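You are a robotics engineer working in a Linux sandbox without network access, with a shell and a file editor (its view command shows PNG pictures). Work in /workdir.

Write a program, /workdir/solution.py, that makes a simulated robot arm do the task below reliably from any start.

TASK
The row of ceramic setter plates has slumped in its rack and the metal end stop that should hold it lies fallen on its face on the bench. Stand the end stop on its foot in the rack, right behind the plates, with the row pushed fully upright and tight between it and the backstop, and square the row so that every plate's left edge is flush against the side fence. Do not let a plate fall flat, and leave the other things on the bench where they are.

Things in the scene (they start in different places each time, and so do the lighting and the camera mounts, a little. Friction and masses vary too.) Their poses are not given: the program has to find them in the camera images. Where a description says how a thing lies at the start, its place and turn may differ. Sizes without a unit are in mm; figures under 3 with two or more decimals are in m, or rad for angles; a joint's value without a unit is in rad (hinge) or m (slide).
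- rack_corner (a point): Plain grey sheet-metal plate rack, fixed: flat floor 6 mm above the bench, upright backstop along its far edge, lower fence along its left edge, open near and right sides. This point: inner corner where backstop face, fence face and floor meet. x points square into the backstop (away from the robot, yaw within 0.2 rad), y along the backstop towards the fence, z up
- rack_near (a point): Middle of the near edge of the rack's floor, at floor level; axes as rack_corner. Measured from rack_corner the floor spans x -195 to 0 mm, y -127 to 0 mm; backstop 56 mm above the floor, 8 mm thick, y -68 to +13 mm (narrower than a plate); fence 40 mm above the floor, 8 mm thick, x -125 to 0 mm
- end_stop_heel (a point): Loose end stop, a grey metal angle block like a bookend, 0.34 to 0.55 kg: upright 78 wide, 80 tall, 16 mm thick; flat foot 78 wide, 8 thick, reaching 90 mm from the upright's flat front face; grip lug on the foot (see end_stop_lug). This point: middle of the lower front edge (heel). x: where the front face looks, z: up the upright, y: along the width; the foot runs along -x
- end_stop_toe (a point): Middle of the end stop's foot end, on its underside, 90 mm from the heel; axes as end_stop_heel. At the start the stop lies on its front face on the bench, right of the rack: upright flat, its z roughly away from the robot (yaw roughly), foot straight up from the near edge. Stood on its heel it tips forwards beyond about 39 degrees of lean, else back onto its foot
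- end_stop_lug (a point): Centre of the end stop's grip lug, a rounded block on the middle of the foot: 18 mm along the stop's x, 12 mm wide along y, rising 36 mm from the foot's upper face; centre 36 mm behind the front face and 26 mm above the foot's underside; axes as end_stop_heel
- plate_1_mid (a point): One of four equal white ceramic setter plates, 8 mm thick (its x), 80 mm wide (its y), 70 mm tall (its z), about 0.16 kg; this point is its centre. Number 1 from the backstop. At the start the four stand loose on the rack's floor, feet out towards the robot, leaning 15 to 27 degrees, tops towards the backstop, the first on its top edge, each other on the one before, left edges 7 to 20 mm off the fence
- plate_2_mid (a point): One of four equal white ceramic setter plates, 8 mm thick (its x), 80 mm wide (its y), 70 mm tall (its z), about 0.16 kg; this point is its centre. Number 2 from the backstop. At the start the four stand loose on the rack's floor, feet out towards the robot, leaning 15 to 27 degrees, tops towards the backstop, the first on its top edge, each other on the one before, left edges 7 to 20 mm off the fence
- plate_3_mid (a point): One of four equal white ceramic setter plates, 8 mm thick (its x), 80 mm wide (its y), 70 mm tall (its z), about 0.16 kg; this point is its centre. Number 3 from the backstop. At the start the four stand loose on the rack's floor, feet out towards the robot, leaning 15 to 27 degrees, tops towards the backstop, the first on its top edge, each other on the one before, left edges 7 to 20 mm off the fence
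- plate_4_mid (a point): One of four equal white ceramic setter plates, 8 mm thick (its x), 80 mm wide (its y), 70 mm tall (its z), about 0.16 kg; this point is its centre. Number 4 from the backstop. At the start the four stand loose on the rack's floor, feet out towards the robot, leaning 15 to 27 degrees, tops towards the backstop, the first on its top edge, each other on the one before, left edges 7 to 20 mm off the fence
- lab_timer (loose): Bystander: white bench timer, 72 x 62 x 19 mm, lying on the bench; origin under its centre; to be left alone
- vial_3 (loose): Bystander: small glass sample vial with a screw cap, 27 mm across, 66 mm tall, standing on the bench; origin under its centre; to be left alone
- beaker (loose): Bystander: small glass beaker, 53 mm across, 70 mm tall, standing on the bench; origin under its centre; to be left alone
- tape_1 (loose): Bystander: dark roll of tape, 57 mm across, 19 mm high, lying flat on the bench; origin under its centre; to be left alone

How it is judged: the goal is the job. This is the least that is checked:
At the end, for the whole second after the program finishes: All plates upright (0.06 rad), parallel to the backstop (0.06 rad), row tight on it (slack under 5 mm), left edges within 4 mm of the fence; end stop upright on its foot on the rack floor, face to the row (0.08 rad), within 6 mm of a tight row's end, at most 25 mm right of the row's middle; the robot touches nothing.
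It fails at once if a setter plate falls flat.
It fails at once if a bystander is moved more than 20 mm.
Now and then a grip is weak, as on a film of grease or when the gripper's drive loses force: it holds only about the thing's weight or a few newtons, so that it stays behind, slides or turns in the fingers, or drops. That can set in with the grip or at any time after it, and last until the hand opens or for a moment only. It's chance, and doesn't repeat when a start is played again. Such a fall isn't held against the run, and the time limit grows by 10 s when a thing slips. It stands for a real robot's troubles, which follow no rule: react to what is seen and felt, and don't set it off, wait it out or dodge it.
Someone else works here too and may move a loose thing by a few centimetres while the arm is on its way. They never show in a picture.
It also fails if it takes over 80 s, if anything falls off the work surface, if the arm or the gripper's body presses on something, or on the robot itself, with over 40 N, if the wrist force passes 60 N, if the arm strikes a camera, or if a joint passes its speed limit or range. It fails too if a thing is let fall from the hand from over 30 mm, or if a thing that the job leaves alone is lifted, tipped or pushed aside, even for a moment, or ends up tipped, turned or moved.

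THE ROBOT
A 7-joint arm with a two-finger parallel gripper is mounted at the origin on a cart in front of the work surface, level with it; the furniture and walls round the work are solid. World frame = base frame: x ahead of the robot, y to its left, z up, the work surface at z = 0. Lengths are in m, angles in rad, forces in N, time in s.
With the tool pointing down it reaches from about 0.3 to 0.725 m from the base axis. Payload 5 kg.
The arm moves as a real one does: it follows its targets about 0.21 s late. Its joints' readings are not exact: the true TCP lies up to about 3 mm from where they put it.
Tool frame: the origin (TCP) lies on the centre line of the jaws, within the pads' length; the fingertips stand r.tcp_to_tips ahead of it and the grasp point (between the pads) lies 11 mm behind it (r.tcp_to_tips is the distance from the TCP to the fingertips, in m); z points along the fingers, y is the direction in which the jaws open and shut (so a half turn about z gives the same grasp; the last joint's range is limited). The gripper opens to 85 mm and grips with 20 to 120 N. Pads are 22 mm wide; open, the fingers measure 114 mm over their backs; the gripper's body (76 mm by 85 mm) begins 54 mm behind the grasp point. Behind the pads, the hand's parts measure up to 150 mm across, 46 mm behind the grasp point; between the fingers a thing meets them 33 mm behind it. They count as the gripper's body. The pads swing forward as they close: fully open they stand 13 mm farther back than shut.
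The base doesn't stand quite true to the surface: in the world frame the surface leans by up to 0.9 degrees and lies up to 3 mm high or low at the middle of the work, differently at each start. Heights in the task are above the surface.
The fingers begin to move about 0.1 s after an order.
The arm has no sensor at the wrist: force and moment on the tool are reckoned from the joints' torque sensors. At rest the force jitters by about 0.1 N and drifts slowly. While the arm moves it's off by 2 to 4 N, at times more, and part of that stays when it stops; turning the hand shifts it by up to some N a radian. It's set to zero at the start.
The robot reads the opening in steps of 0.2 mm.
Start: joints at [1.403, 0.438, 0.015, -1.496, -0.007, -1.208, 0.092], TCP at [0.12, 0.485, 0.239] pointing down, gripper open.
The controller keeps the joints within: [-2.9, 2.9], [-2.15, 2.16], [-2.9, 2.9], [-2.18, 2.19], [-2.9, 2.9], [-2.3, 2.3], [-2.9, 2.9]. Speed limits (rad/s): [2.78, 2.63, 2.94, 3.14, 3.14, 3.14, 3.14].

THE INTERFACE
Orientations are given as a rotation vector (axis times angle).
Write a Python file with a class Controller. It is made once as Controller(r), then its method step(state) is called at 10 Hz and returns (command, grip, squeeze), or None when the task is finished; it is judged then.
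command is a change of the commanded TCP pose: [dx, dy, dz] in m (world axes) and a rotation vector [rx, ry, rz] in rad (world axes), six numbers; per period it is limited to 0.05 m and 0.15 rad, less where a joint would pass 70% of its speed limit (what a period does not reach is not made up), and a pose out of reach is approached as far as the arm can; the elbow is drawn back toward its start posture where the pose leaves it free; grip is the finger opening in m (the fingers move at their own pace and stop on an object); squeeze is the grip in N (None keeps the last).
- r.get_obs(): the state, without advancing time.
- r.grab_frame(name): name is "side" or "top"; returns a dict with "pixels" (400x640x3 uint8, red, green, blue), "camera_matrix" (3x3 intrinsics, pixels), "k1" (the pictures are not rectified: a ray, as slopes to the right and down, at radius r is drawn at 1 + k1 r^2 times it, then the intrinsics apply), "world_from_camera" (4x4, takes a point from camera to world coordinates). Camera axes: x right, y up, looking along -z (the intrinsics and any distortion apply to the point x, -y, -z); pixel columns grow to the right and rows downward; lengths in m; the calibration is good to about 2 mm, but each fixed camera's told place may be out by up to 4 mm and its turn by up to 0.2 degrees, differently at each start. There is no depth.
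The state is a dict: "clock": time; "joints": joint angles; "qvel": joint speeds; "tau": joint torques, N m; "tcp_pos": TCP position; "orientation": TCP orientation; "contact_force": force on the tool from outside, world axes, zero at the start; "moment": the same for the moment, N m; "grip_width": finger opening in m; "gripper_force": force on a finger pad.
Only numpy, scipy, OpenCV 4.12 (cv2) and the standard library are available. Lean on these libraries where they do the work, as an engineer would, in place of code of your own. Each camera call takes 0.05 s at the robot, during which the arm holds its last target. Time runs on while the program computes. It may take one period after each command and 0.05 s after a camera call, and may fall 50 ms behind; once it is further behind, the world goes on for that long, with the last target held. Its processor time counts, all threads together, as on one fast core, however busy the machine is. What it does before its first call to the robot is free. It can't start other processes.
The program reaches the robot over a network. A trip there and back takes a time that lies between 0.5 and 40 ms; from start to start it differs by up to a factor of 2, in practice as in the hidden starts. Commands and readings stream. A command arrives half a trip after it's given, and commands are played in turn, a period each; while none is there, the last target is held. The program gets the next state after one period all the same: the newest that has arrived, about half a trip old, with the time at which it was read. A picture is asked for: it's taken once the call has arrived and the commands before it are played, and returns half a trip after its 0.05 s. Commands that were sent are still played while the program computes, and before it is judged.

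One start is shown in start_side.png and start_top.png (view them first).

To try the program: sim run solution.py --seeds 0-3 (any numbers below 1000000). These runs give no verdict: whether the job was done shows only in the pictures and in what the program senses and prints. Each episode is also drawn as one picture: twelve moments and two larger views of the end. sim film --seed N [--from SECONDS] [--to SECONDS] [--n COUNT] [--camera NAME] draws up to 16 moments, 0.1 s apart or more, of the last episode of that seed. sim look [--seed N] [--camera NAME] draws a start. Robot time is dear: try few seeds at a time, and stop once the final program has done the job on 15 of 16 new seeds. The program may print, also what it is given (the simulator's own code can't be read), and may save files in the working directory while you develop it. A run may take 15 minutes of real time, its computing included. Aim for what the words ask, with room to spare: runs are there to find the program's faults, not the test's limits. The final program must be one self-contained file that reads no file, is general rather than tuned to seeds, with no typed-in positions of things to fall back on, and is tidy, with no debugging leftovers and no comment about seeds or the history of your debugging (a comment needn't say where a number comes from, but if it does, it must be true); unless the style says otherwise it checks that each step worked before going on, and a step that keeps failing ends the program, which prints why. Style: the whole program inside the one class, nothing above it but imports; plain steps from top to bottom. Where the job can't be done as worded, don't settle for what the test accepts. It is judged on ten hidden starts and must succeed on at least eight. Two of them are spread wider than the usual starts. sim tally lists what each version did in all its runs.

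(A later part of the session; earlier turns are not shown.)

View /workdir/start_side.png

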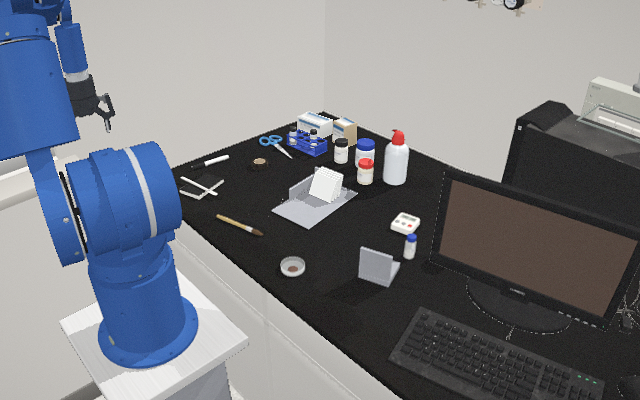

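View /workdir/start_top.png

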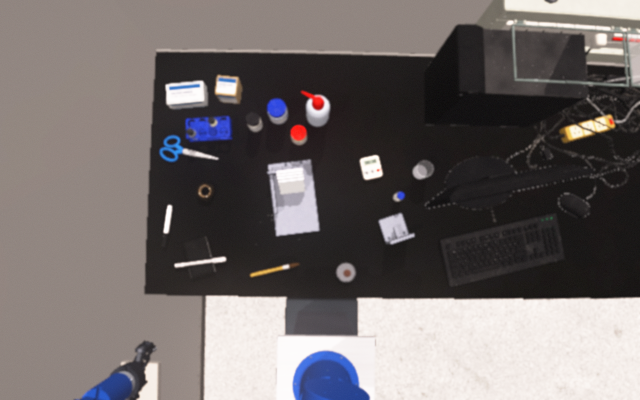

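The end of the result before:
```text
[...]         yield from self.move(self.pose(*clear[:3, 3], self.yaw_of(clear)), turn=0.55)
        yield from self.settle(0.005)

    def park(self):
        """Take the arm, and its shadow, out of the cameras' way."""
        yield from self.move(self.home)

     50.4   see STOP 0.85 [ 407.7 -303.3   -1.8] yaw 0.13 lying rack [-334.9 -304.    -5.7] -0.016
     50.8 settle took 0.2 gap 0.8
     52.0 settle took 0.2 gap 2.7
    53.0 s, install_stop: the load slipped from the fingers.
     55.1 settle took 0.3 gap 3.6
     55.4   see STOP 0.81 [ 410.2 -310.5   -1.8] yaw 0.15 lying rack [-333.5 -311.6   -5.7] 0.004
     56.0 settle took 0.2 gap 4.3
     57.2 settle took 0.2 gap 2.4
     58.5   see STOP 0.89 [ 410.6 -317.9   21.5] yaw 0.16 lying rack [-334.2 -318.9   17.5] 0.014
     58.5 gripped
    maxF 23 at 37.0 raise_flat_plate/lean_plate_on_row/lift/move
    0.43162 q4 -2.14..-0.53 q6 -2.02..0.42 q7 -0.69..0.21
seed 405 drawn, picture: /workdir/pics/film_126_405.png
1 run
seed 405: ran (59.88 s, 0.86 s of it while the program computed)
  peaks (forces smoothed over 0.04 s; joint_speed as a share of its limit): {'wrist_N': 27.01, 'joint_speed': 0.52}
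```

```bash
cd /workdir && cut -c1-170 o.txt | head -40
```

View /workdir/pics/film_126_405.png

```text
seed 405: ran (59.88 s, 0.86 s of it while the program computed)
  peaks (forces smoothed over 0.04 s; joint_speed as a share of its limit): {'wrist_N': 27.01, 'joint_speed': 0.52}
  printed:
      0.1   see STOP 0.84 [ 402.9 -303.5    0.3] yaw 0.11 lying rack [-334.8 -303.6   -5.7] -0.040
      0.1   see FLAT_PLATE 0.82 [594.9 -28.3   5.9] yaw 0.16  rack [-104.4  -59.6   -0.1] 0.010
    logs/0.43162.pkl
      6.7 feel [1.  0.1 0. ] after 16.9 tip [-120.1    4.    28. ] F [ 0.  -0.8  0.1  2.2  7.2 11.2]
      6.7 shift x 4.9
     12.2 feel [ 0  0 -1] after 9.0 tip [-41.2 -50.    3.9] F [-0.3 -0.5 -0.1  6.3 13.8 19.5]
     12.2 shift z -2.0
     15.7   see FLAT_PLATE 0.73 [539.  -65.9   4. ] yaw 0.16  rack [-170.1  -88.5   -0. ] 0.017
     18.9 settle took 0.1 gap 1.0
     20.1 settle took 0.5 gap 0.8
     21.9 feel [ 0  0 -1] None tip [-162.3  -78.4    1.5] F [ 0.6  0.   0.2 -0.2  0.5  0.3]
     22.1 settle took 0.2 gap 0.8
    22.9 s, raise_flat_plate: the load slipped from the fingers.
     26.1 settle took 0.3 gap 2.8
     28.4   see FLAT_PLATE 0.65 [539.7 -68.6   4.1] yaw 0.16  rack [-169.9  -91.3    0.1] 0.010
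     33.4 settle took 0.1 gap 0.8
     34.5 settle took 0.4 gap 1.0
     36.2 feel [ 0  0 -1] None tip [-162.   -81.2    1.6] F [-0.8  1.1 -0.8 -0.7  0.1 -0.7]
     36.4 settle took 0.2 gap 0.9
    39.6 s, raise_flat_plate: injected.
     42.0 feel [ 0  0 -1] after 7.2 tip [-38.1 -58.   38.6] F [ 0.3  0.  -0.7 -1.5  5.4  8.7]
     44.7 settle took 0.3 gap 2.2
     47.2   see FLAT_PLATE 0.05 [542.8 -68.7   4. ] yaw 0.23  rack [-166.8  -91.9    0. ] 0.080
     50.4   see STOP 0.85 [ 407.7 -303.3   -1.8] yaw 0.13 lying rack [-334.9 -304.    -5.7] -0.016
     50.8 settle took 0.2 gap 0.8
     52.0 settle took 0.2 gap 2.7
    53.0 s, install_stop: the load slipped from the fingers.
     55.1 settle took 0.3 gap 3.6
     55.4   see STOP 0.81 [ 410.2 -310.5   -1.8] yaw 0.15 lying rack [-333.5 -311.6   -5.7] 0.004
     56.0 settle took 0.2 gap 4.3
     57.2 settle took 0.2 gap 2.4
     58.5   see STOP 0.89 [ 410.6 -317.9   21.5] yaw 0.16 lying rack [-334.2 -318.9   17.5] 0.014
     58.5 gripped
    maxF 23 at 37.0 raise_flat_plate/lean_plate_on_row/lift/move
    0.43162 q4 -2.14..-0.53 q6 -2.02..0.42 q7 -0.69..0.21
seed 405 drawn, picture: /workdir/pics/film_126_405.png
1 run
```

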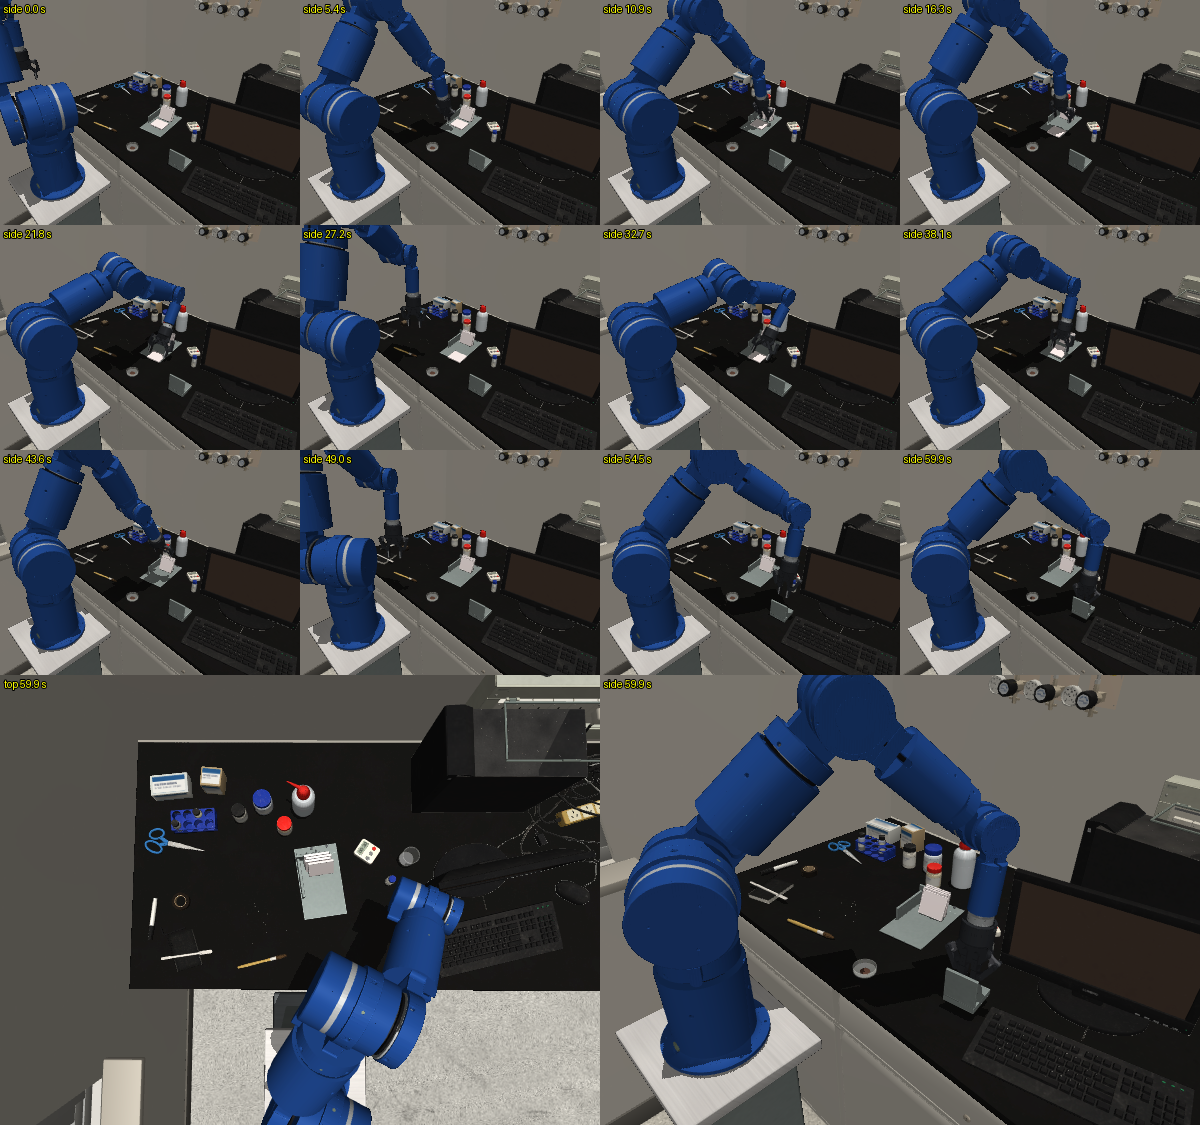

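```bash
cd /workdir && awk 'length>120{print FILENAME": "FNR}' solution.py; md5sum solution.py; for s in 500-503 504-507; do sim run solution.py --seeds $s | tee -a final.txt | cut -c1-260; grep -qE "stopped|Giving" final.txt && break; done
```

```text
02687ba32a95fba06538831a9565f402  solution.py
seed 500: ran (50.36 s, 0.79 s of it while the program computed)
  peaks (forces smoothed over 0.04 s; joint_speed as a share of its limit): {'wrist_N': 38.56, 'joint_speed': 0.6}; upsets: ['end_stop was moved 22 mm at 7.4 s']
  printed:
    Done: the row is upright, tight and square, with the end stop behind it.
seed 501: ran (72.93 s, 1.03 s of it while the program computed)
  peaks (forces smoothed over 0.04 s; joint_speed as a share of its limit): {'wrist_N': 31.35, 'joint_speed': 0.6}
  printed:
    Done: the row is upright, tight and square, with the end stop behind it.
seed 502: ran (56.21 s, 0.93 s of it while the program computed)
  peaks (forces smoothed over 0.04 s; joint_speed as a share of its limit): {'wrist_N': 25.56, 'joint_speed': 0.59}; upsets: ['end_stop was moved 20 mm at 7.6 s']
  printed:
    21.5 s, install_stop: the load slipped from the fingers.
    Done: the row is upright, tight and square, with the end stop behind it.
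seed 503: ran (57.09 s, 1.08 s of it while the program computed)
  peaks (forces smoothed over 0.04 s; joint_speed as a share of its limit): {'wrist_N': 41.98, 'joint_speed': 0.59}
  printed:
    22.5 s, install_stop: the load slipped from the fingers.
    Done: the row is upright, tight and square, with the end stop behind it.
seed 500 drawn, picture: /workdir/pics/film_130_500.png
seed 501 drawn, picture: /workdir/pics/film_130_501.png
seed 502 drawn, picture: /workdir/pics/film_130_502.png
seed 503 drawn, picture: /workdir/pics/film_130_503.png
4 run
seed 504: ran (50.43 s, 0.99 s of it while the program computed)
  peaks (forces smoothed over 0.04 s; joint_speed as a share of its limit): {'wrist_N': 19.21, 'joint_speed': 0.63}
  printed:
    Done: the row is upright, tight and square, with the end stop behind it.
seed 505: ran (50.38 s, 0.65 s of it while the program computed)
  peaks (forces smoothed over 0.04 s; joint_speed as a share of its limit): {'wrist_N': 19.31, 'joint_speed': 0.59}
  printed:
    Done: the row is upright, tight and square, with the end stop behind it.
seed 506: ran (52.31 s, 1.01 s of it while the program computed)
  peaks (forces smoothed over 0.04 s; joint_speed as a share of its limit): {'wrist_N': 20.05, 'joint_speed': 0.62}; upsets: ['end_stop was moved 34 mm at 8.8 s']
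  printed:
    Done: the row is upright, tight and square, with the end stop behind it.
seed 507: ran (50.33 s, 0.97 s of it while the program computed)
  peaks (forces smoothed over 0.04 s; joint_speed as a share of its limit): {'wrist_N': 38.64, 'joint_speed': 0.59}
  printed:
    Done: the row is upright, tight and square, with the end stop behind it.
seed 504 drawn, picture: /workdir/pics/film_134_504.png
seed 505 drawn, picture: /workdir/pics/film_134_505.png
seed 506 drawn, picture: /workdir/pics/film_134_506.png
seed 507 drawn, picture: /workdir/pics/film_134_507.png
4 run
```

```bash
cd /workdir && for s in 508-511 512-515; do sim run solution.py --seeds $s | tee -a final.txt | cut -c1-260; grep -qE "stopped|Giving" final.txt && break; done
```

```text
seed 508: ran (51.66 s, 1.32 s of it while the program computed)
  peaks (forces smoothed over 0.04 s; joint_speed as a share of its limit): {'wrist_N': 23.79, 'joint_speed': 0.58}; upsets: ['end_stop was moved 34 mm at 8.9 s']
  printed:
    Done: the row is upright, tight and square, with the end stop behind it.
seed 509: ran (61.71 s, 1.32 s of it while the program computed)
  peaks (forces smoothed over 0.04 s; joint_speed as a share of its limit): {'wrist_N': 21.24, 'joint_speed': 0.59}
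  printed:
    21.5 s, install_stop: the load slipped from the fingers.
    27.2 s, install_stop: the load slipped from the fingers.
    Done: the row is upright, tight and square, with the end stop behind it.
seed 510: ran (50.79 s, 0.95 s of it while the program computed)
  peaks (forces smoothed over 0.04 s; joint_speed as a share of its limit): {'wrist_N': 20.17, 'joint_speed': 0.63}
  printed:
    Done: the row is upright, tight and square, with the end stop behind it.
seed 511: ran (51.23 s, 1.18 s of it while the program computed)
  peaks (forces smoothed over 0.04 s; joint_speed as a share of its limit): {'wrist_N': 23.57, 'joint_speed': 0.62}
  printed:
    Done: the row is upright, tight and square, with the end stop behind it.
seed 508 drawn, picture: /workdir/pics/film_138_508.png
seed 509 drawn, picture: /workdir/pics/film_138_509.png
seed 510 drawn, picture: /workdir/pics/film_138_510.png
seed 511 drawn, picture: /workdir/pics/film_138_511.png
4 run
seed 512: ran (50.58 s, 0.78 s of it while the program computed)
  peaks (forces smoothed over 0.04 s; joint_speed as a share of its limit): {'wrist_N': 41.92, 'joint_speed': 0.61}
  printed:
    Done: the row is upright, tight and square, with the end stop behind it.
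seed 513: ran (49.56 s, 1.11 s of it while the program computed)
  peaks (forces smoothed over 0.04 s; joint_speed as a share of its limit): {'wrist_N': 21.37, 'joint_speed': 0.63}; upsets: ['end_stop was moved 31 mm at 7.2 s']
  printed:
    Done: the row is upright, tight and square, with the end stop behind it.
seed 514: ran (56.39 s, 0.89 s of it while the program computed)
  peaks (forces smoothed over 0.04 s; joint_speed as a share of its limit): {'wrist_N': 47.91, 'joint_speed': 0.61}
  printed:
    10.8 s, install_stop: the load slipped from the fingers.
    Done: the row is upright, tight and square, with the end stop behind it.
seed 515: ran (59.91 s, 0.83 s of it while the program computed)
  peaks (forces smoothed over 0.04 s; joint_speed as a share of its limit): {'wrist_N': 20.43, 'joint_speed': 0.62}
  printed:
    Done: the row is upright, tight and square, with the end stop behind it.
seed 512 drawn, picture: /workdir/pics/film_142_512.png
seed 513 drawn, picture: /workdir/pics/film_142_513.png
seed 514 drawn, picture: /workdir/pics/film_142_514.png
seed 515 drawn, picture: /workdir/pics/film_142_515.png
4 run
```

```bash
cd /workdir && python3 - <<'E'
import cv2,glob,numpy as np
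A=[];B=[]
for s in range(500,516):
    im=cv2.imread(glob.glob(f'pics/film_*_{s}.png')[0])
    t=cv2.resize(im[830:960,195:365],None,fx=1.8,fy=1.8,interpolation=cv2.INTER_CUBIC)[:,10:-40]
    d=cv2.resize(im[850:980,820:985],None,fx=1.8,fy=1.8,interpolation=cv2.INTER_CUBIC)
    a=np.hstack([t,d]);cv2.putText(a,str(s),(3,18),0,.6,(0,255,255),2);A.append(a)
    b=np.hstack([cv2.resize(im[y+70:y+175,x+80:x+230],None,fx=1.5,fy=1.5,interpolation=cv2.INTER_CUBIC) for y,x in((0,0),(450,900))]);cv2.putText(b,str(s),(3,18),0,.6,(0,255,255),2);B.append(b)
g=lambda L:np.vstack([np.hstack(L[i:i+4]) for i in range(0,16,4)])
cv2.imwrite('z.png',g(A));cv2.imwrite('z2.png',g(B))
E
sim tally | tail -25 | cut -c1-260; md5sum solution.py; grep -n -i -E "seed|debug|open\(|pickle" solution.py; wc -l solution.py
```

View /workdir/z.png

View /workdir/z2.png

```text
versions 1-16: 90 runs
version 17, dev.py: 4 runs, on seeds 12,14,20,41; peak wrist force 47 N, highest fall 0 mm, largest shift of a thing to be left alone 0 mm
version 18, dev.py: 9 runs, on seeds 26,32,41,100-105; peak wrist force 40 N, highest fall 1 mm, largest shift of a thing to be left alone 0 mm
version 19, solution.py: 8 runs, on seeds 200-207; peak wrist force 36 N, highest fall 0 mm, largest shift of a thing to be left alone 0 mm
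version 20, dev.py: 1 runs, on seeds 309; peak wrist force 24 N, highest fall 0 mm, largest shift of a thing to be left alone 0 mm
version 21, dev.py: 1 runs, on seeds 333; peak wrist force 26 N, highest fall 0 mm, largest shift of a thing to be left alone 0 mm
version 22, dev.py: 1 runs, on seeds 322; peak wrist force 28 N, highest fall 1 mm, largest shift of a thing to be left alone 0 mm
version 23, solution.py: 8 runs, on seeds 400-407; peak wrist force 88 N, highest fall 8 mm, largest shift of a thing to be left alone 0 mm
version 24, dev.py: 1 runs, on seeds 405; peak wrist force 18 N, highest fall 0 mm, largest shift of a thing to be left alone 0 mm
version 25, dev.py: 1 runs, on seeds 405; peak wrist force 32 N, highest fall 0 mm, largest shift of a thing to be left alone 0 mm
version 26, dev.py: 1 runs, on seeds 405; peak wrist force 24 N, highest fall 0 mm, largest shift of a thing to be left alone 0 mm
version 27, dev.py: 1 runs, on seeds 405; peak wrist force 27 N, highest fall 0 mm, largest shift of a thing to be left alone 0 mm
version 28, solution.py as it stands: 16 runs, on seeds 500-515; peak wrist force 48 N, highest fall 4 mm, largest shift of a thing to be left alone 0 mm
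02687ba32a95fba06538831a9565f402  solution.py
155:            yield from self.bring_stop_into_the_open()
226:    def bring_stop_into_the_open(self):
909 solution.py
```

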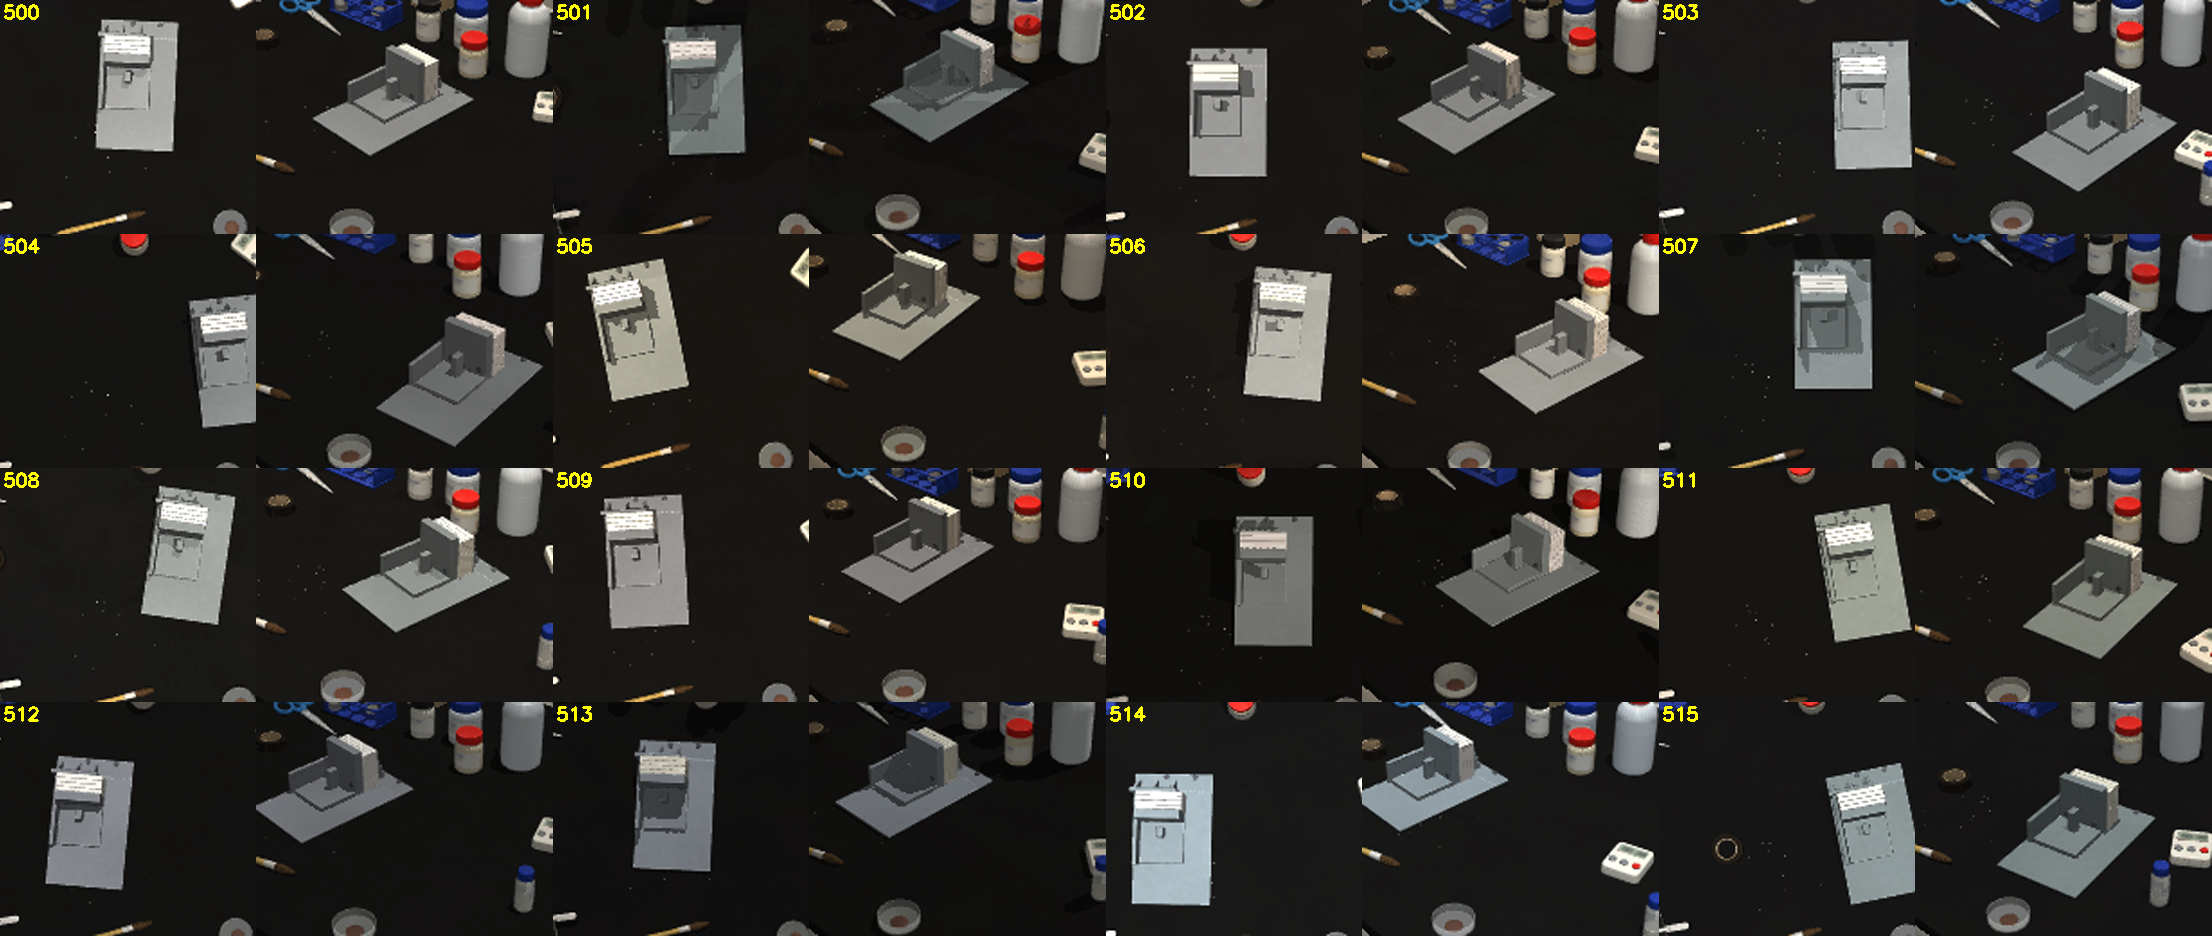

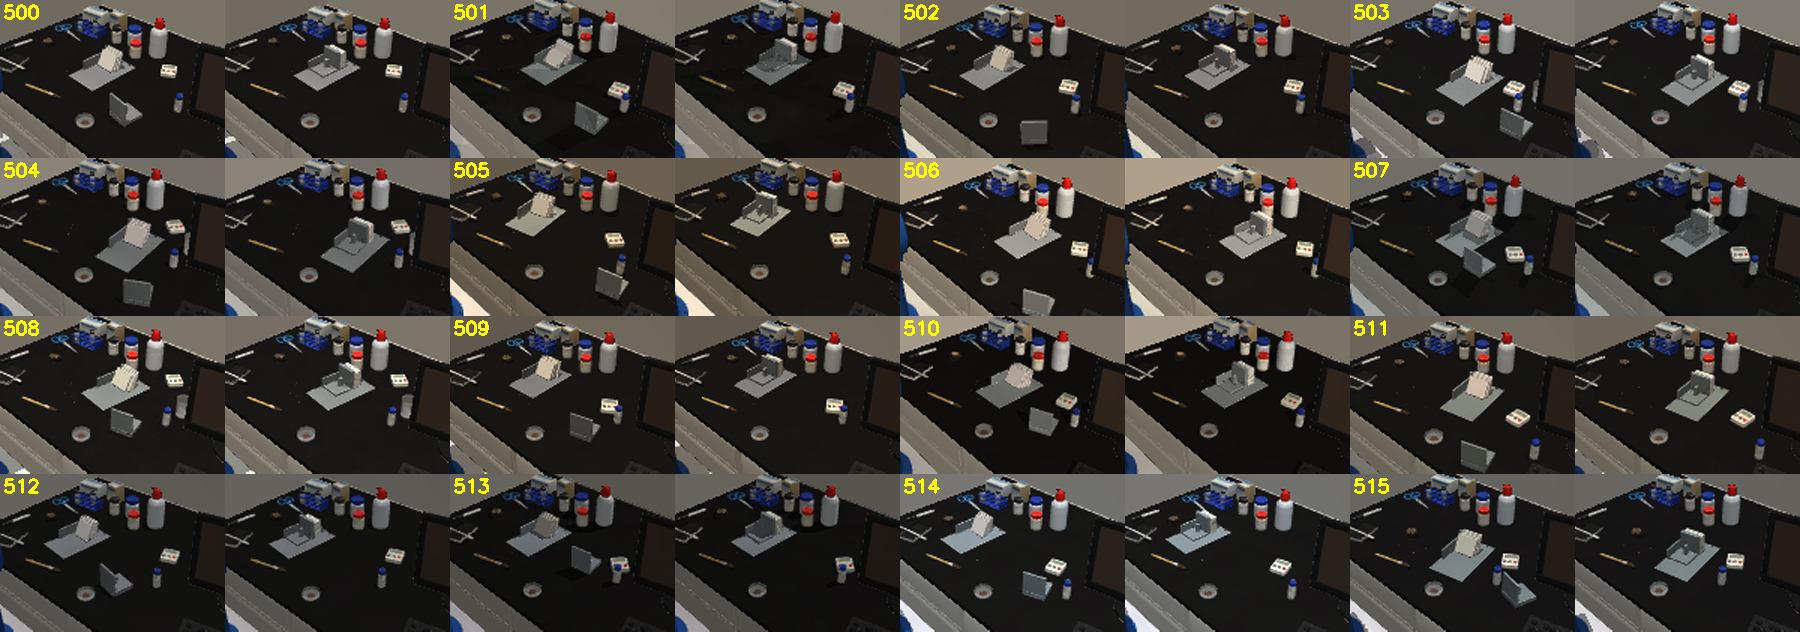

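```bash
cd /workdir && p=$(sim film --seed 501 --from 7 --to 46 --n 16 --camera side | awk '{print $2}'); cp $p z.png
```

View /workdir/z.png

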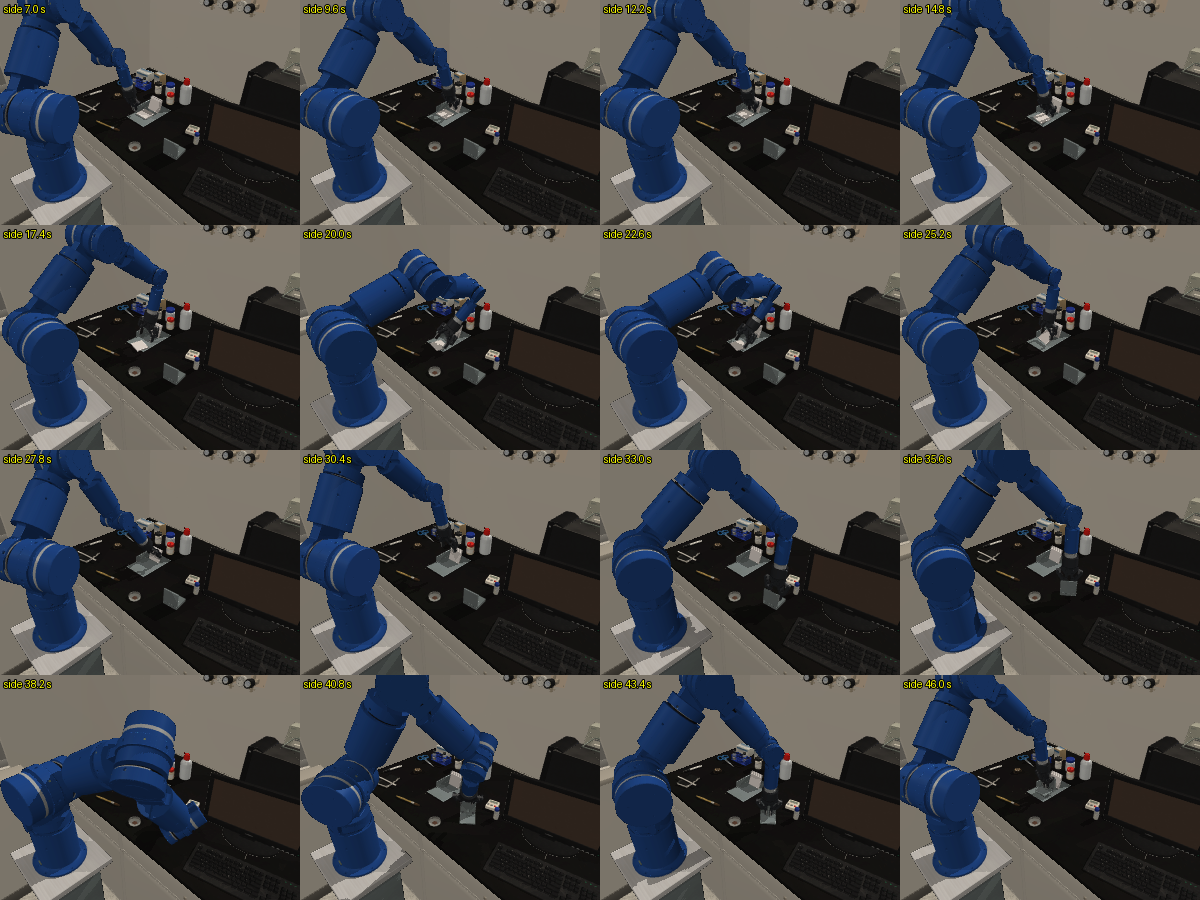

